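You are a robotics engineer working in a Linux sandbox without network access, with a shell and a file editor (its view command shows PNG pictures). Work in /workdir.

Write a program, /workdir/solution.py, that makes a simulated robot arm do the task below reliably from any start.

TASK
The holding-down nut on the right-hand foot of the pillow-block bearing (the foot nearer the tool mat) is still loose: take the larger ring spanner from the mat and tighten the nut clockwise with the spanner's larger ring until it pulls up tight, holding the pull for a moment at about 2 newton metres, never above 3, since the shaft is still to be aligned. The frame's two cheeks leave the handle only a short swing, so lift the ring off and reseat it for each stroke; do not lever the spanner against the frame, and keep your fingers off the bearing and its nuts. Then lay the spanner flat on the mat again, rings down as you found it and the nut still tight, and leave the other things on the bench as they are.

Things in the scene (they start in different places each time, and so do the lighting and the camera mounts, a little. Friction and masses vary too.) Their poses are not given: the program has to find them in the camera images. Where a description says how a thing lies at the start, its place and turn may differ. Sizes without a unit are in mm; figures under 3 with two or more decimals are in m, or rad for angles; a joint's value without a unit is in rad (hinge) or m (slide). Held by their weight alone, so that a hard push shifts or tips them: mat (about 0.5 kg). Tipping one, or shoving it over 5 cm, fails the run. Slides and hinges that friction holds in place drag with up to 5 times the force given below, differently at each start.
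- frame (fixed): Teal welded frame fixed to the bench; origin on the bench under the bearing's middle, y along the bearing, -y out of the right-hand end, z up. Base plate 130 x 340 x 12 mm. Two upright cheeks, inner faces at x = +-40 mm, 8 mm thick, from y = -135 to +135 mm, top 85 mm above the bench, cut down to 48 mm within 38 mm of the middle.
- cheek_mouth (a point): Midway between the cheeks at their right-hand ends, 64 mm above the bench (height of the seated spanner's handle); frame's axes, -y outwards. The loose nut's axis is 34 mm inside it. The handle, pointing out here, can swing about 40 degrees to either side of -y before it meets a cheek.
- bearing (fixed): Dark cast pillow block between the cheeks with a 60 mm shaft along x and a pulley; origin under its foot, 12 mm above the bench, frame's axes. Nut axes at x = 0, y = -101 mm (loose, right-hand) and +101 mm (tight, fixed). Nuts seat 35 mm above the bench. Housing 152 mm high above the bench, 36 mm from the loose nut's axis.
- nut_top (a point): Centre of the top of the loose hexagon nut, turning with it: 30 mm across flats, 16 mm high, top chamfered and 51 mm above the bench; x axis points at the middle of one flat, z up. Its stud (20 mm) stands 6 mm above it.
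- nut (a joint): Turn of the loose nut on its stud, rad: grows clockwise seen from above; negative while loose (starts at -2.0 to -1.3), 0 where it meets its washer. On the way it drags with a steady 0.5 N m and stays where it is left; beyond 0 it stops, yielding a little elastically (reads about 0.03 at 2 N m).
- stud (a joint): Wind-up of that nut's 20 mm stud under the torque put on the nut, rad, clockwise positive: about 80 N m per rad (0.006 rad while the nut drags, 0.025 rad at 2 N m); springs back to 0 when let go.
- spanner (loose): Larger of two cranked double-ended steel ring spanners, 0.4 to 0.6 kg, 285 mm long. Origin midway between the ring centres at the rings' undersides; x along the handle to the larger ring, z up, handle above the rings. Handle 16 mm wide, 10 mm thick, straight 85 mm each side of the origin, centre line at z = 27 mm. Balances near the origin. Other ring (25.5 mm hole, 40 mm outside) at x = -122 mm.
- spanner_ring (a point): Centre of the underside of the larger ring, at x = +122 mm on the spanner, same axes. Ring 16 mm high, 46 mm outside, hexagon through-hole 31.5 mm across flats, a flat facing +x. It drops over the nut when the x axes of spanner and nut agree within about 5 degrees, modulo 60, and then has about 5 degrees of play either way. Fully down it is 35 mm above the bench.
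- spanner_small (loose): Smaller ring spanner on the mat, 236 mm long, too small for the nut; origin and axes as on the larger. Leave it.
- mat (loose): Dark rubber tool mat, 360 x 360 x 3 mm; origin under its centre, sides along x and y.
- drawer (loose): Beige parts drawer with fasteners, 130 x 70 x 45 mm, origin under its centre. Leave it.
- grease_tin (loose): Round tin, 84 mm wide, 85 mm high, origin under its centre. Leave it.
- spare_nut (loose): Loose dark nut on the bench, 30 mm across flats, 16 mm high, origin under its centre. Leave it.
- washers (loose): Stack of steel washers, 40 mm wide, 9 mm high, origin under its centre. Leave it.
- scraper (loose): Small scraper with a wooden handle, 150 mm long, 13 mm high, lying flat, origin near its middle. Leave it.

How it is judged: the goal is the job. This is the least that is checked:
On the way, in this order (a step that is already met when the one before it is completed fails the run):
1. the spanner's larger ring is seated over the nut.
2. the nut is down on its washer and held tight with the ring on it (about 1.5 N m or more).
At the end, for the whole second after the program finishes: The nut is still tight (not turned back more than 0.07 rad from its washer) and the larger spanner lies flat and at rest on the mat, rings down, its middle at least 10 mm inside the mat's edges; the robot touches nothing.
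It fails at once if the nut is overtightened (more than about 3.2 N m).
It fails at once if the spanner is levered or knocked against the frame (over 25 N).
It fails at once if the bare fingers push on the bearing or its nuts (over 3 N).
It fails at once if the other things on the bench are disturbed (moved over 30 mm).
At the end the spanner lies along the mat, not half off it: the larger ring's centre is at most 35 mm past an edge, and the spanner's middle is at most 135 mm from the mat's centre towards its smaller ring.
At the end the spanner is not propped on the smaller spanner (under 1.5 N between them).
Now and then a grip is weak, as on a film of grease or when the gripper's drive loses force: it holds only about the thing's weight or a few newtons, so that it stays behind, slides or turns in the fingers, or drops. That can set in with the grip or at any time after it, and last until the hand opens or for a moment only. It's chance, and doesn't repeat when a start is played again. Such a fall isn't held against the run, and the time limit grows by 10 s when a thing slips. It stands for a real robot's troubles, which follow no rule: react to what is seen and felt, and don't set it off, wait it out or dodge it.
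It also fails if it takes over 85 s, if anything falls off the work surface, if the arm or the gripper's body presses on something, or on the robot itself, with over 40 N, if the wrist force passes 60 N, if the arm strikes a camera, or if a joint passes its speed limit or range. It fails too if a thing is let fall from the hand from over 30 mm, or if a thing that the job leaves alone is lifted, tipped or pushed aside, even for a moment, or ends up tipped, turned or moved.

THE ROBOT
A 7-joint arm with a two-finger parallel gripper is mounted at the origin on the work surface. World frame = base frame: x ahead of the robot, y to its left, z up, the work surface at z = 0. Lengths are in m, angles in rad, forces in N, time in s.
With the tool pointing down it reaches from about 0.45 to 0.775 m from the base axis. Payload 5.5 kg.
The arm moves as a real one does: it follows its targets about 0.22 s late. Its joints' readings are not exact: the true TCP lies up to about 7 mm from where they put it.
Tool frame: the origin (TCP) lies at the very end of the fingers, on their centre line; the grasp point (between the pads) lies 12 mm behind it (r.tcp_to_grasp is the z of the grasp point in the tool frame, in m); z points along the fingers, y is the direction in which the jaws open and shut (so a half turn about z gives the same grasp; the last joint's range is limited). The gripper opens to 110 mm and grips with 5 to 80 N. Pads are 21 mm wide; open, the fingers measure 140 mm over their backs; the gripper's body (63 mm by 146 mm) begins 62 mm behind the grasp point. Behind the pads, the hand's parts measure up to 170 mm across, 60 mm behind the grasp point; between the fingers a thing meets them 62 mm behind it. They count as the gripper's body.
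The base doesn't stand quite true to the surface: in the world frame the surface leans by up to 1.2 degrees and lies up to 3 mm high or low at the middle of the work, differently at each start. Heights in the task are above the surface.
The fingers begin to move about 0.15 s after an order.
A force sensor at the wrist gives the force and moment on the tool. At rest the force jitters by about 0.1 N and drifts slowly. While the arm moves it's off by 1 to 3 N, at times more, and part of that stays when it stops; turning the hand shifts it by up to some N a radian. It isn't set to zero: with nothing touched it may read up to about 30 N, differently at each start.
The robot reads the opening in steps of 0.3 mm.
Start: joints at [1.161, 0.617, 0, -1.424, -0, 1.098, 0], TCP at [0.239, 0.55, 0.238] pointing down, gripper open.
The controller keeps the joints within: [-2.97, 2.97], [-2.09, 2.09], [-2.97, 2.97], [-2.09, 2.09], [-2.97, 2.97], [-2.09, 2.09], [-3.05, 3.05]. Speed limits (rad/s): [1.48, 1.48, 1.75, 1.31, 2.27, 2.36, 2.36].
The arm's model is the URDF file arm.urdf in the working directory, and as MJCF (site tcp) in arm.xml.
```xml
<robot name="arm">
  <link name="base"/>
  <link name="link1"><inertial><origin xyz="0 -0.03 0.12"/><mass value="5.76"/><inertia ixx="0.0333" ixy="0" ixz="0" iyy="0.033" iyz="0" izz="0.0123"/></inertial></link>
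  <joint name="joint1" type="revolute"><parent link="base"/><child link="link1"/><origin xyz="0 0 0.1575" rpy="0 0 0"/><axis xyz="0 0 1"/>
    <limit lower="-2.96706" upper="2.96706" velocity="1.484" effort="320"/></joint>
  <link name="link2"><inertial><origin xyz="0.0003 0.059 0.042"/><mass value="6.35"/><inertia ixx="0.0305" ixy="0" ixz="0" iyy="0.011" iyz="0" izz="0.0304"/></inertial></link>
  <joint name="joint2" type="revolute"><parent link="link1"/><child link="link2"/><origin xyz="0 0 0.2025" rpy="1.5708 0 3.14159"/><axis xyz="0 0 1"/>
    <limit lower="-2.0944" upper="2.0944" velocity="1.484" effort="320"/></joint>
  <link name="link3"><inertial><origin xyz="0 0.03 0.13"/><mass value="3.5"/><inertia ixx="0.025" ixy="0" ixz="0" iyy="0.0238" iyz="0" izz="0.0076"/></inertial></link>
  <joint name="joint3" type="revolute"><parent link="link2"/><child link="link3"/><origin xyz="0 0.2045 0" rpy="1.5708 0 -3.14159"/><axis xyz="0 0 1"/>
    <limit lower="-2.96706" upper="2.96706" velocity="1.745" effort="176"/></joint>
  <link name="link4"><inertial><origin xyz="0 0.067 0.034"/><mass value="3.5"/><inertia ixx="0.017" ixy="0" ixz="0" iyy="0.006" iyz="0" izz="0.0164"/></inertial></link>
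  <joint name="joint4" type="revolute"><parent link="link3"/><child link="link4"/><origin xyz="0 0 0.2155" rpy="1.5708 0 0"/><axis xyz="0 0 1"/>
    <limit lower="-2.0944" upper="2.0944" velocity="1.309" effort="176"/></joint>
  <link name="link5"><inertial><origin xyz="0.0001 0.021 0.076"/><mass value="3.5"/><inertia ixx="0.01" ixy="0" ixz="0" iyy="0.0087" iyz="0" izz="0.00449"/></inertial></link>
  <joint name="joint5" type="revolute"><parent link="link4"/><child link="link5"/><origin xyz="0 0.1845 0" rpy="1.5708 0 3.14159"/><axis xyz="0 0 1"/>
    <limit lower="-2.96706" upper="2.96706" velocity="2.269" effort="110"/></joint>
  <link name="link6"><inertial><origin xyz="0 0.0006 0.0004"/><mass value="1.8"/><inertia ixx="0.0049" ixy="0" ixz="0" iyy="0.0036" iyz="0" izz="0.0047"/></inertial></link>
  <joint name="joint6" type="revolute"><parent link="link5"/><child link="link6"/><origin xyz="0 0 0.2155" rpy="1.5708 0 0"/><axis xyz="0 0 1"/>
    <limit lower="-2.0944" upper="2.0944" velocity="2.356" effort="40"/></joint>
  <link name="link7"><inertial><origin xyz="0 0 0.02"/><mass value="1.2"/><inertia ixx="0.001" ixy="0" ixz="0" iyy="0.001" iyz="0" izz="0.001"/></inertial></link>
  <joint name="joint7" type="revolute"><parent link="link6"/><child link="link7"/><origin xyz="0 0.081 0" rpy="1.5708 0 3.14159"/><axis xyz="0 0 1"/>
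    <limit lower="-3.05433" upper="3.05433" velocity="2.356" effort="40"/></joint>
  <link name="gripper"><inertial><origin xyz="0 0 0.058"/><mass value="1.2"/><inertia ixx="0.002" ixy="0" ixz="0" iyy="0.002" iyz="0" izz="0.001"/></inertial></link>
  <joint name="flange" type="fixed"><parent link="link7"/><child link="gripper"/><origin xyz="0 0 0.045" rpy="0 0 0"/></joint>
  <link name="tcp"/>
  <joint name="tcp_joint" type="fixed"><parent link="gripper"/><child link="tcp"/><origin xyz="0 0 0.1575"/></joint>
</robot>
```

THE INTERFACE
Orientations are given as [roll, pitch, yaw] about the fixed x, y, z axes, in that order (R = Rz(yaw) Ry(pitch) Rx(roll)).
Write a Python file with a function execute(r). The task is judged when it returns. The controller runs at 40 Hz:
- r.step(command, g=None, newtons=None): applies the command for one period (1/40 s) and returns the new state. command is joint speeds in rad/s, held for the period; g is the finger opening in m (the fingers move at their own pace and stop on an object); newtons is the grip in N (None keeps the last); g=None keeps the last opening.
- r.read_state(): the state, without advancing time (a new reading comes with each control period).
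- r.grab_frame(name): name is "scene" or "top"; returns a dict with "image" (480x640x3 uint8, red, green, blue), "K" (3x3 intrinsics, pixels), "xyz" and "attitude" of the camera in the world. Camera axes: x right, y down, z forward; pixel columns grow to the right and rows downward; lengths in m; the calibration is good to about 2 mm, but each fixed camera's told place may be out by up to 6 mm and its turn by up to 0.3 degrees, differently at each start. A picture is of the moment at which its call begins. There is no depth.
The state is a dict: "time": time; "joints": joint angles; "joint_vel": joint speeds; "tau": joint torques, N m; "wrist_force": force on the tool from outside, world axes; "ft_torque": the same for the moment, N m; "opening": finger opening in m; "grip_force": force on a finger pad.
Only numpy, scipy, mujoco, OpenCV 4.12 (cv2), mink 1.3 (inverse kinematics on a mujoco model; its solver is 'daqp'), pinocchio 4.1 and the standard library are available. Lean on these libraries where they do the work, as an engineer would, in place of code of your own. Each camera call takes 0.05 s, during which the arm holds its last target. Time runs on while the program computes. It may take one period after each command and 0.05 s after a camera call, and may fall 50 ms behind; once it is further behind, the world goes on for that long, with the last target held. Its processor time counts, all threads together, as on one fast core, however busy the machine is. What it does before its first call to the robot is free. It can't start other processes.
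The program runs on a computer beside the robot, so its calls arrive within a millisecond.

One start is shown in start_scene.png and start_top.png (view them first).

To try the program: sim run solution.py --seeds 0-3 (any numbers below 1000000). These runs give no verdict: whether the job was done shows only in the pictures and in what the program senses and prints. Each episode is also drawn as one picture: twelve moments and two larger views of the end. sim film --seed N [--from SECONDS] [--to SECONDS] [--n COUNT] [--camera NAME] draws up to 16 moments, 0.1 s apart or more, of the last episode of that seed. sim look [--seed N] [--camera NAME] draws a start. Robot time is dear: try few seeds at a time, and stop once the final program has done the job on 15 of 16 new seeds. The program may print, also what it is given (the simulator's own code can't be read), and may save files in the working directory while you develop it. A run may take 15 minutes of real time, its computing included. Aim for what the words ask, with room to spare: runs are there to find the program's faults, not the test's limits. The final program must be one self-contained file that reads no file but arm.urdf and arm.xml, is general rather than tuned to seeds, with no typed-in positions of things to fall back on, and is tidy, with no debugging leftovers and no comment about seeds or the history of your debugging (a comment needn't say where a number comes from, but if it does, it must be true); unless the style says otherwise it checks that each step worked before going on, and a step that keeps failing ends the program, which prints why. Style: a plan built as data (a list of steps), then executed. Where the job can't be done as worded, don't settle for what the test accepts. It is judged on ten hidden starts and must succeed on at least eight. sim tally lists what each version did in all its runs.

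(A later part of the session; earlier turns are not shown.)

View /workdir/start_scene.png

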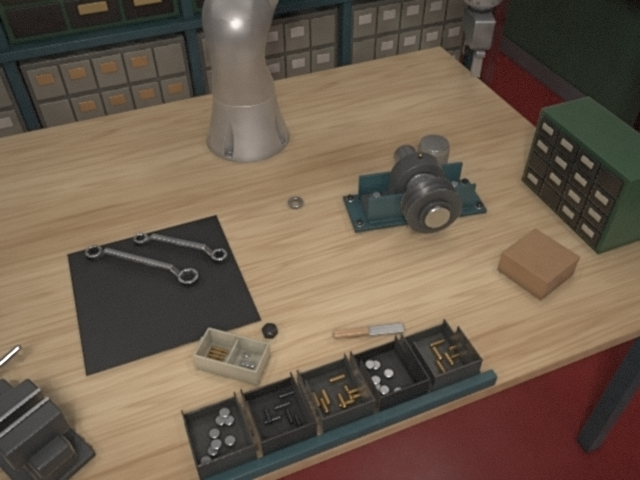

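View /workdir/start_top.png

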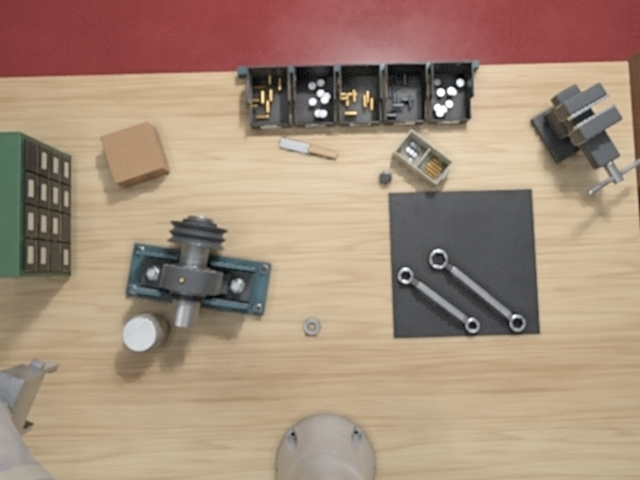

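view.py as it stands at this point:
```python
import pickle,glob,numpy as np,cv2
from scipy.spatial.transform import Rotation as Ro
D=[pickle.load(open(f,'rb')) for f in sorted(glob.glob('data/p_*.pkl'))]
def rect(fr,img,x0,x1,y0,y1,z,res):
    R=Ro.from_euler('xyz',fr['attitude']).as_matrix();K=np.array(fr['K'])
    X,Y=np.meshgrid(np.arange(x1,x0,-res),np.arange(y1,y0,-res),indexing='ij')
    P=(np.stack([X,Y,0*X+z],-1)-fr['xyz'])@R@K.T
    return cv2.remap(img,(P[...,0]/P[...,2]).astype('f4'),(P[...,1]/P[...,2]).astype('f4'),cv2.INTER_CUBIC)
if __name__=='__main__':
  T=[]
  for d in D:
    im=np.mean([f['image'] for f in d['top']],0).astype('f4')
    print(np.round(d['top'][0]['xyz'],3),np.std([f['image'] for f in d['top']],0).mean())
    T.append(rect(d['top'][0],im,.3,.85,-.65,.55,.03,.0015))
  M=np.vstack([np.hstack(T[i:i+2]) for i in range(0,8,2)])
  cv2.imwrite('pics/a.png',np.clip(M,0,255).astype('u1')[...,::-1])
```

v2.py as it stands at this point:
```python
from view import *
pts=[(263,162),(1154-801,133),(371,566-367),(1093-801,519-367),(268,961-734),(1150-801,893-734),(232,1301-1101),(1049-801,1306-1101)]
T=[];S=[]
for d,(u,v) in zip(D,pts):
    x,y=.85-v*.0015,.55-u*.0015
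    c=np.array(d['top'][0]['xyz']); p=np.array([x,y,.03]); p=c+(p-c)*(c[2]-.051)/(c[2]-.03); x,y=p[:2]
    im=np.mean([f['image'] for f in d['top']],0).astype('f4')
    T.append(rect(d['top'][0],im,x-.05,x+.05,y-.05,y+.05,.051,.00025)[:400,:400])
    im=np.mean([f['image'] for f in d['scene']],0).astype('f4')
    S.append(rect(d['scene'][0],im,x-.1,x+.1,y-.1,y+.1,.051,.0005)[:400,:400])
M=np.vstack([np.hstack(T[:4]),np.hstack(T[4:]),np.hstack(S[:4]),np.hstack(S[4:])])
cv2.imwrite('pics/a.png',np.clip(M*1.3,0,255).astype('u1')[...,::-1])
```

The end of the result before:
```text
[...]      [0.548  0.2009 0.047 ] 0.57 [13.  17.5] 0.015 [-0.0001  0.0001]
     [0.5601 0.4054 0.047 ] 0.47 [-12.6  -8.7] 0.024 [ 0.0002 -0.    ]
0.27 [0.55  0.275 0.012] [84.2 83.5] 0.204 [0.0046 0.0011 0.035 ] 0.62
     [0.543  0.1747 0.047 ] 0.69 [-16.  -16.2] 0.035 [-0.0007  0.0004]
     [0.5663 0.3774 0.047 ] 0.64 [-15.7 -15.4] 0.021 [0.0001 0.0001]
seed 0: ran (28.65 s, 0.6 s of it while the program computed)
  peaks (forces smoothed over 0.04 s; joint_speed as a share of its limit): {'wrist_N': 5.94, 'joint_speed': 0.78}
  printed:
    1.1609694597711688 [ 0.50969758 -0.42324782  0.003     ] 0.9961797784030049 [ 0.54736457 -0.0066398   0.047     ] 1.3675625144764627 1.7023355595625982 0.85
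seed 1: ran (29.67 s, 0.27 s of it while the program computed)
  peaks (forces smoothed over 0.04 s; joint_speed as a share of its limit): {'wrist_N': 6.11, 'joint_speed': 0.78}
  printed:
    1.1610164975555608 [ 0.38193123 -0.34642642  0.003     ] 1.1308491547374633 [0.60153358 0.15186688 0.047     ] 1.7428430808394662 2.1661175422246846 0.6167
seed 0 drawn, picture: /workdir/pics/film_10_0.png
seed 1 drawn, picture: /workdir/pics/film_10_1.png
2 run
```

```bash
cd /workdir; cat > plot.py <<'E'
import numpy as np,cv2
def plot(t,panels,tags=None,fn='pics/p.png',W=1500,H=190):
    out=[]
    cols=[(0,0,220),(0,150,0),(220,0,0),(0,0,0),(200,0,200),(0,160,200)]
    for name,Y in panels:
        Y=np.array(Y,float).reshape(len(t),-1);im=np.full((H,W,3),255,'u1');lo,hi=np.nanmin(Y),np.nanmax(Y)+1e-9
        X=((t-t[0])/(t[-1]-t[0])*(W-70)+60).astype(int);f=lambda y:(H-8-(y-lo)/(hi-lo)*(H-24))
        st=10**np.floor(np.log10((hi-lo)/2));st*=2 if (hi-lo)/st>10 else 1
        for g in np.arange(np.ceil(lo/st),hi/st)*st:
            cv2.line(im,(60,int(f(g))),(W,int(f(g))),(225,225,225));cv2.putText(im,'%.4g'%g,(2,int(f(g))+4),0,.4,(0,0,0))
        if tags is not None:
            for i in range(len(t)):
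                if i==0 or tags[i]!=tags[i-1]:
                    cv2.line(im,(X[i],0),(X[i],H),(190,190,190))
                    if not out: cv2.putText(im,'%s %.1f'%(tags[i][:8],t[i]),(X[i],25+12*(i%7)),0,.4,(90,90,90))
        for k in range(Y.shape[1]): cv2.polylines(im,[np.stack([X,f(np.nan_to_num(Y[:,k]))],1).astype('i4')],False,cols[k],1,cv2.LINE_AA)
        cv2.putText(im,name,(65,12),0,.5,(0,0,0));cv2.line(im,(0,H-1),(W,H-1),(0,0,0));out.append(im)
    cv2.imwrite(fn,np.vstack(out))
E
cat > v4.py <<'E'
import pickle,glob;from plot import *
rows=[]
for n,f in enumerate(sorted(glob.glob('data/e1_*'))):
    L,P,I=pickle.load(open(f,'rb'));tags=[l[0] for l in L];A=np.array([l[1:] for l in L])
    plot(A[:,0],[('z cmd/meas',A[:,[3,7]]*1e3),('err mm',np.clip((A[:,5:8]-A[:,1:4])*1e3,-3,3)),('F',A[:,9:12]-A[0,9:12]),('M',A[:,12:15]-A[0,12:15]),('open',np.minimum(A[:,15]*1e3,55)),('grip',A[:,16])],tags,'pics/p%d.png'%n)
    for c,sl in (('top',np.s_[130:370,180:540]),('scene',np.s_[100:340,100:460])):
        rows.append(np.hstack([cv2.resize(P[k][0][c][0]['image'][sl],None,fx=1.3,fy=1.3) for k in ('down','mouth','over','touch')]))
cv2.imwrite('pics/a.png',np.vstack(rows)[...,::-1])
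E
python3 v4.py
```

View /workdir/pics/a.png

View /workdir/pics/p0.png

View /workdir/pics/p1.png

View /workdir/pics/film_10_0.png

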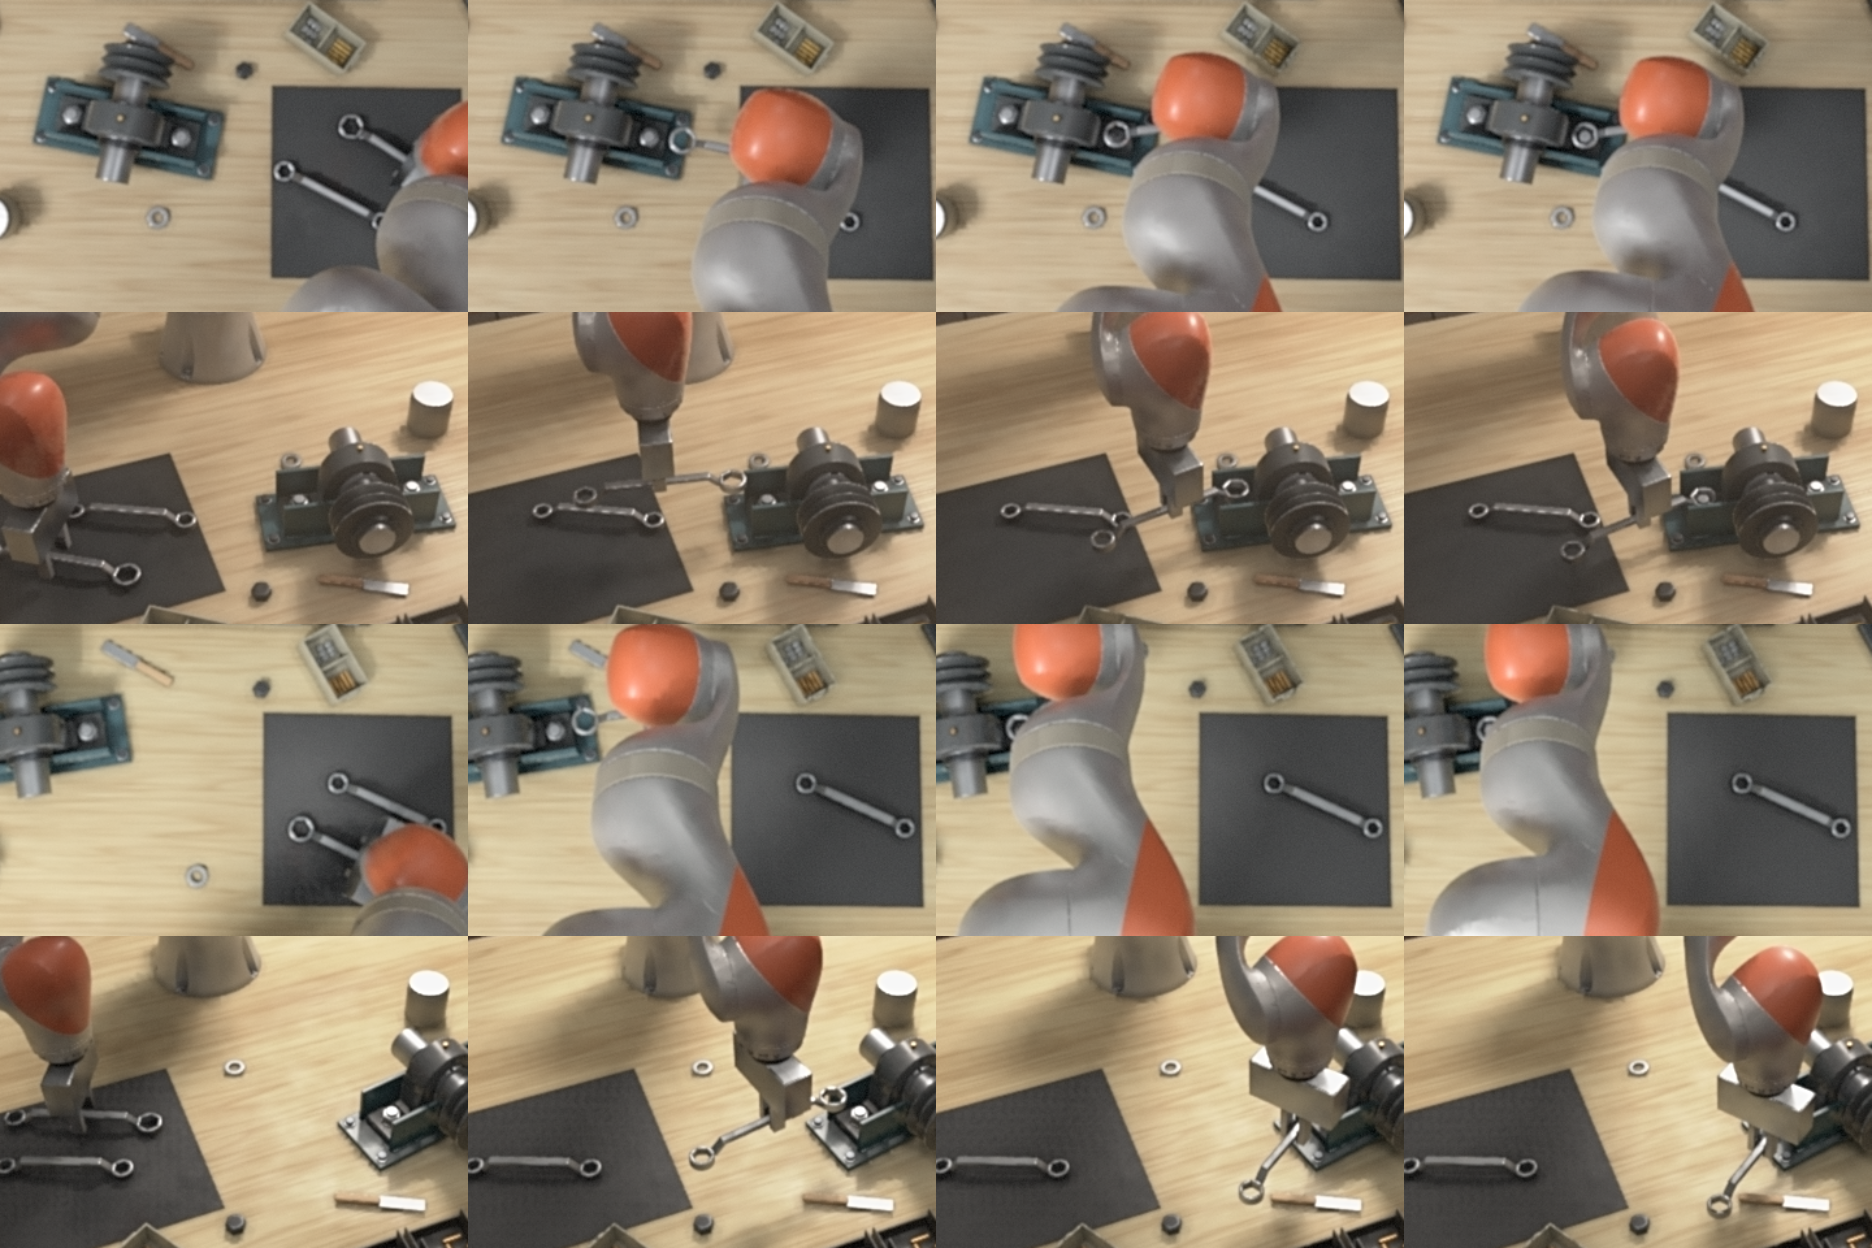

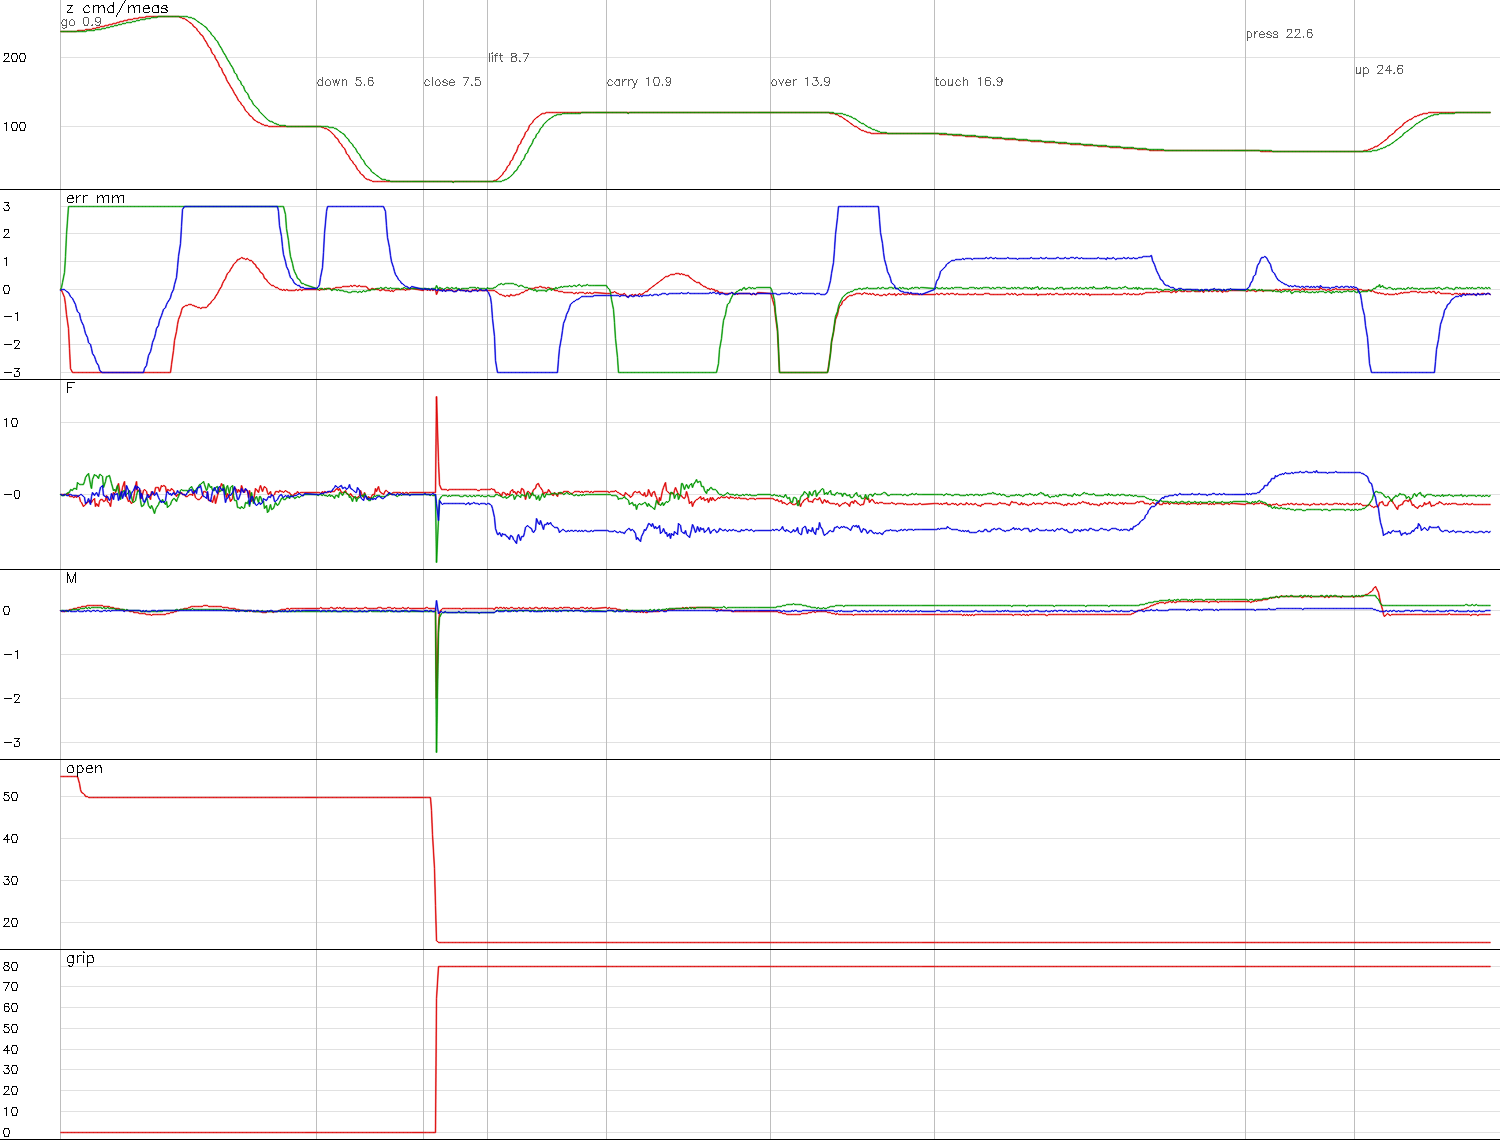

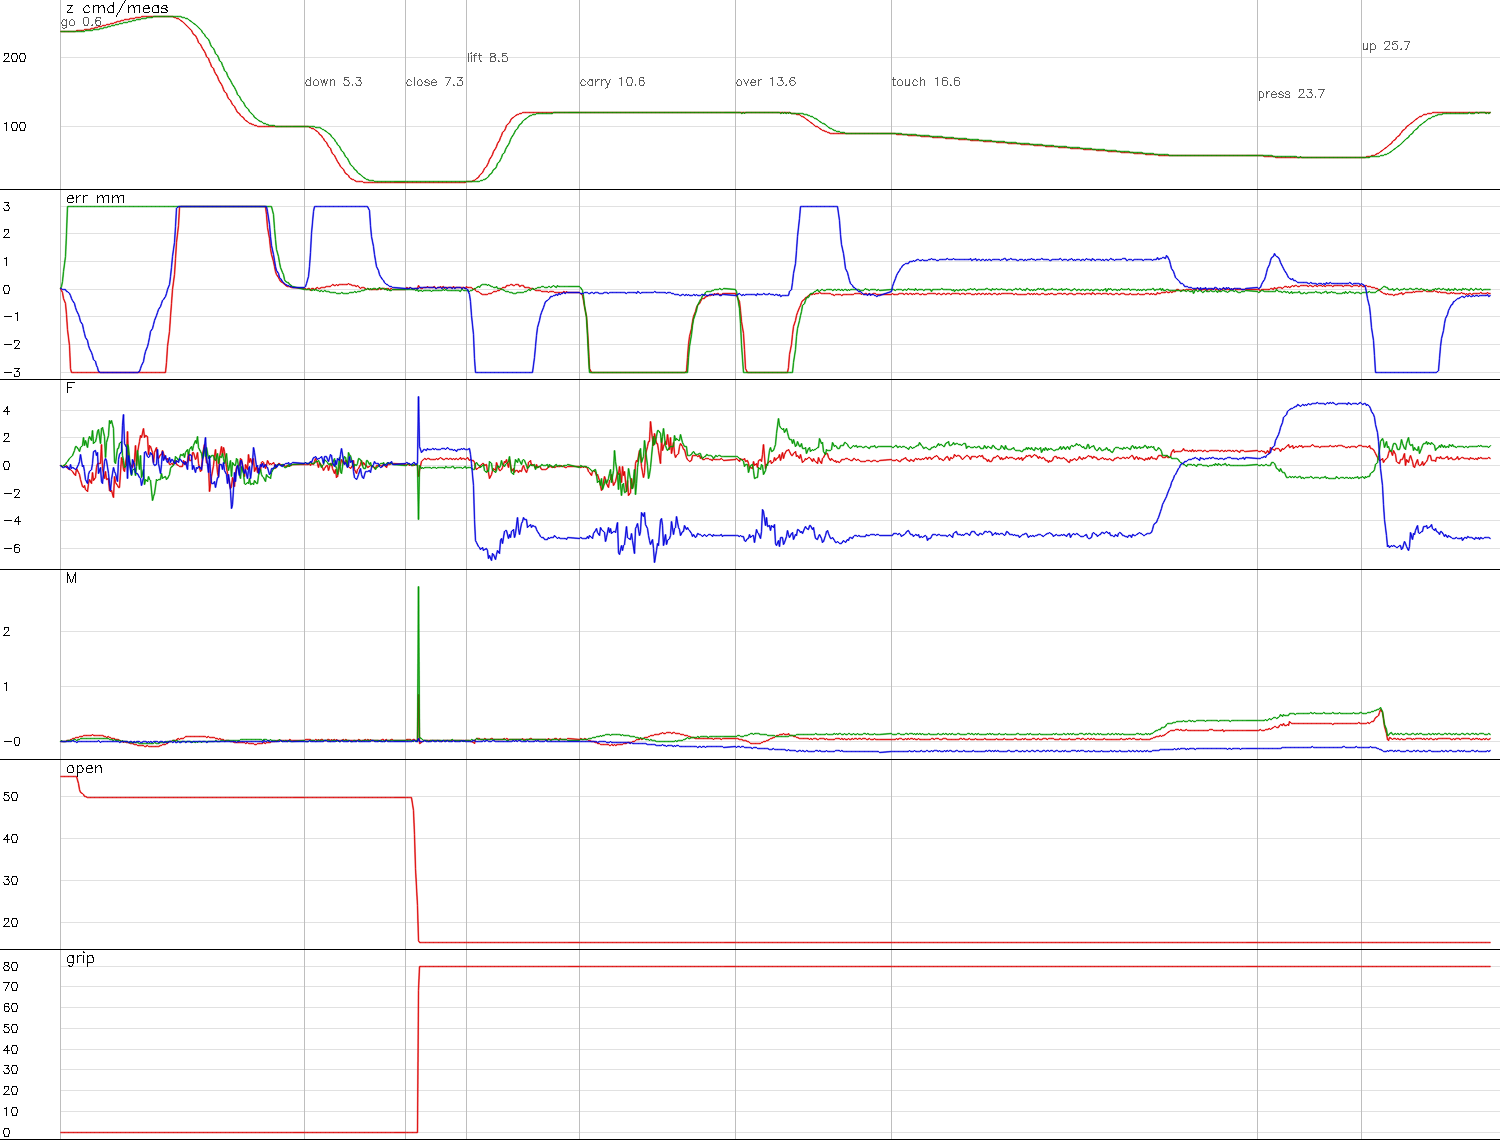

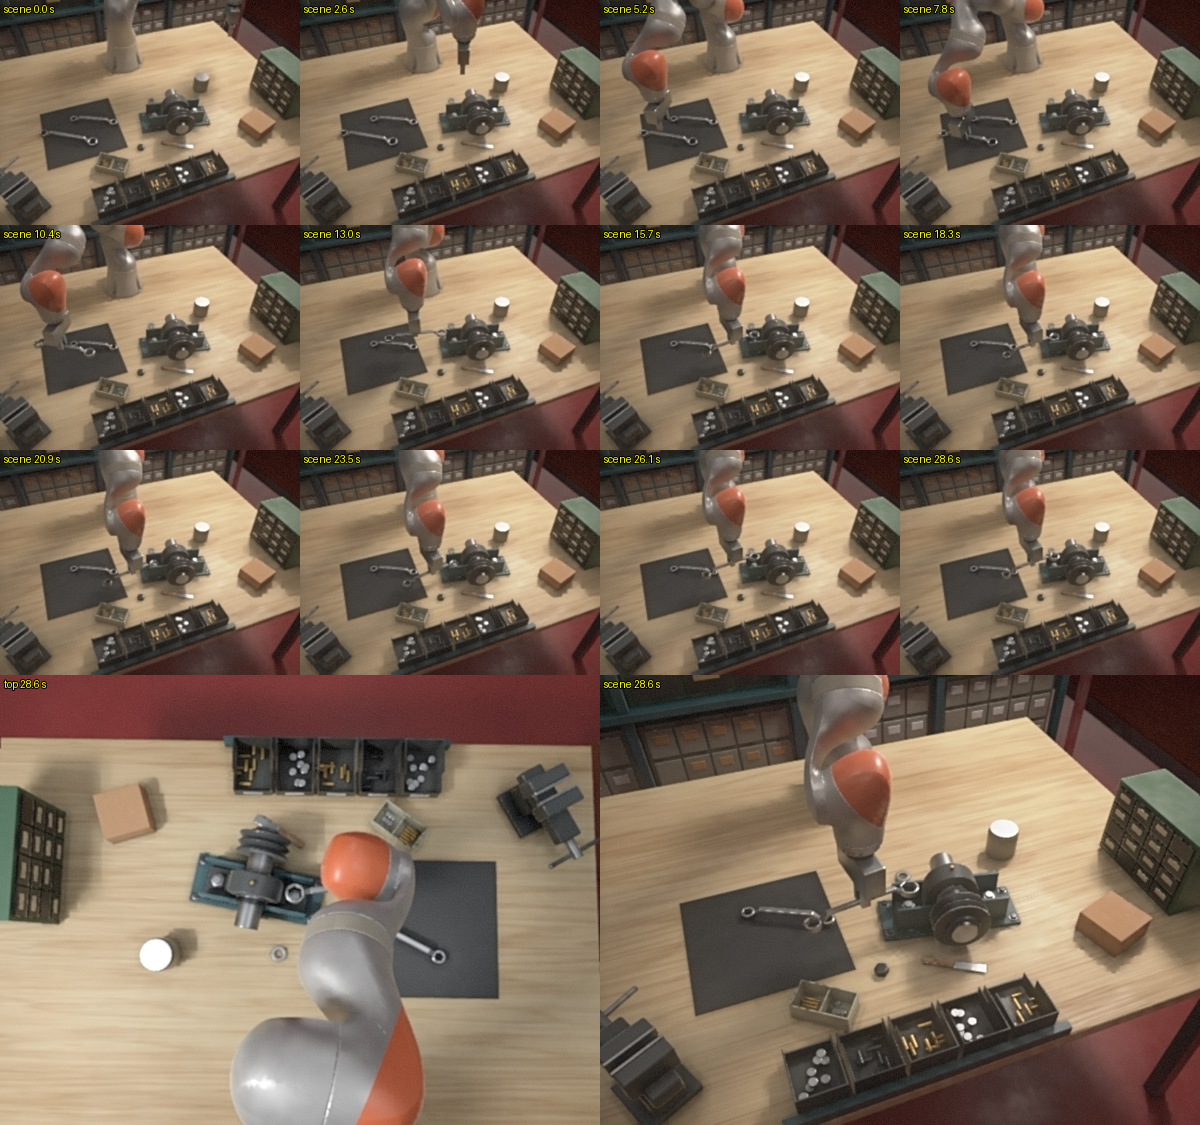

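```bash
cd /workdir; cat > v5.py <<'E'
exec(open('exp1.py').read())
class R:
    def read_state(s): return dict(joints=[1.161,0.617,0,-1.424,0,1.098,0])
    def step(s,v,g,n): return dict(joints=a.cfg.q.copy(),wrist_force=[0]*3,ft_torque=[0]*3,time=0,opening=0,grip_force=0)
for q3 in (0,.4,.7,-.4,-.7):
  a=Arm(R());a.post.set_target(np.array([0,0,q3,0,0,0,0.]));out=[]
  for nut in ([.5,0],[.65,0],[.5,.2],[.65,.2],[.6015,.152]):
    for y in (.9,1.57,2.3):
      ring=np.array([*nut,.09])-[0,.07,0];a.move(ring-.122*heading(y),y,1.5);a.wait(1)
      e,w=a.cfg.data.body('link4').xpos,a.cfg.data.body('link6').xpos
      A=np.linspace(e,w,50);B=np.linspace(ring,[.45,-.03,1.25],200)
      out.append(np.linalg.norm(A[:,None]-B,axis=-1).min()*1e3)
  print(q3,np.round(out).astype(int),a.cfg.q.round(2))
import glob
rows=[]
from view import rect
for f in sorted(glob.glob('data/e1_*')):
    L,P,I=pickle.load(open(f,'rb'));row=[]
    for k in ('lift','mouth','over','touch'):
        fr,l=P[k];p=np.array(l[6:9])+.122*heading(l[9]);v=View(fr['top'])
        row.append(rect(fr['top'][0],v.rgb,p[0]-.05,p[0]+.05,p[1]-.05,p[1]+.05,p[2]-.001,.00025)[:400,:400])
    rows.append(np.hstack(row))
    A=np.array([l[1:] for l in L]);tg=np.array([l[0] for l in L])
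    for t in ('down','close','lift','carry','over','touch','press','up'): print(t,A[tg==t][-8:,[7,8,9,10,11,12,13,14,15]].mean(0).round(3),A[tg==t][-8:,[9,12,14]].std(0).round(3))
cv2.imwrite('pics/a.png',np.clip(np.vstack(rows)*1.2,0,255).astype('u1')[...,::-1])
E
python3 v5.py
```

View /workdir/pics/a.png

```text
0 [123 120  75 109 112  70  84  79  45  61  76  49  78  86  53] [-0.01  0.98 -0.   -1.17 -0.    0.99 -2.31]
0.4 [123 131 104 109 129  95  84  83  72  61  90  75  78  99  82] [-0.23  1.02  0.4  -1.17 -0.4   1.03 -2.09]
0.7 [123 132 119 109 136 109  84  83  88  61  95  90  78 102  99] [-0.37  1.09  0.7  -1.17 -0.69  1.11 -1.94]
-0.4 [121  95  39 101  87  43  84  67  17  61  59  24  78  67  24] [ 0.2   1.02 -0.4  -1.17  0.4   1.03 -2.53]
-0.7 [112  72  13  91  68  25  84  57   2  61  47   9  76  54   5] [ 0.34  1.09 -0.7  -1.17  0.69  1.11 -2.68]
down [ 2.0000e-02  9.9600e-01  7.1030e+00  1.3491e+01 -2.2510e+01  6.5300e-01
 -8.0000e-02  1.4400e-01  5.0000e-02] [0.047 0.004 0.003]
close [ 2.0000e-02  9.9600e-01  7.5550e+00  1.3288e+01 -2.3818e+01  6.4300e-01
 -1.0600e-01  1.1400e-01  1.5000e-02] [0.043 0.004 0.004]
lift [ 1.2000e-01  9.9600e-01  7.2560e+00  1.3465e+01 -2.7573e+01  6.5200e-01
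 -7.0000e-02  1.4000e-01  1.5000e-02] [0.047 0.004 0.004]
carry [ 1.2000e-01  1.3680e+00  6.2810e+00  1.3423e+01 -2.7505e+01  5.7800e-01
  1.1000e-02  1.4900e-01  1.5000e-02] [0.029 0.004 0.005]
over [ 9.0000e-02  1.7020e+00  5.5670e+00  1.3542e+01 -2.7384e+01  5.0700e-01
  5.3000e-02  1.4100e-01  1.5000e-02] [0.022 0.005 0.003]
touch [ 6.6000e-02  1.7020e+00  5.5800e+00  1.2456e+01 -2.2500e+01  8.0000e-01
  1.8100e-01  1.7500e-01  1.5000e-02] [0.025 0.002 0.003]
press [ 6.4000e-02  1.7020e+00  5.5500e+00  1.1366e+01 -1.9499e+01  9.1200e-01
  2.6700e-01  1.9800e-01  1.5000e-02] [0.043 0.005 0.003]
up [ 1.2000e-01  1.7020e+00  5.4900e+00  1.3330e+01 -2.7716e+01  5.0100e-01
  5.8000e-02  1.4200e-01  1.5000e-02] [0.021 0.003 0.005]
down [  0.02    1.131   2.131 -12.485  -5.601   0.031  -0.063   0.166   0.05 ] [0.075 0.004 0.005]
close [  0.02    1.131   2.547 -12.771  -4.554   0.022  -0.06    0.168   0.015] [0.055 0.002 0.004]
lift [  0.12    1.131   1.987 -12.644 -11.02    0.049  -0.044   0.164   0.015] [0.043 0.005 0.005]
carry [  0.12    1.743   2.512 -11.957 -10.833   0.055   0.014   0.067   0.015] [0.032 0.003 0.004]
over [  0.09    2.166   2.421 -11.237 -10.775   0.047   0.057  -0.021   0.015] [0.04  0.003 0.007]
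touch [  0.058   2.166   3.12  -12.614  -5.218   0.206   0.302   0.032   0.015] [0.041 0.003 0.006]
press [  0.056   2.166   3.466 -13.496  -1.241   0.333   0.438   0.054   0.015] [0.035 0.006 0.005]
up [  0.12    2.166   2.588 -11.227 -10.993   0.051   0.058  -0.016   0.015] [0.025 0.005 0.004]
```

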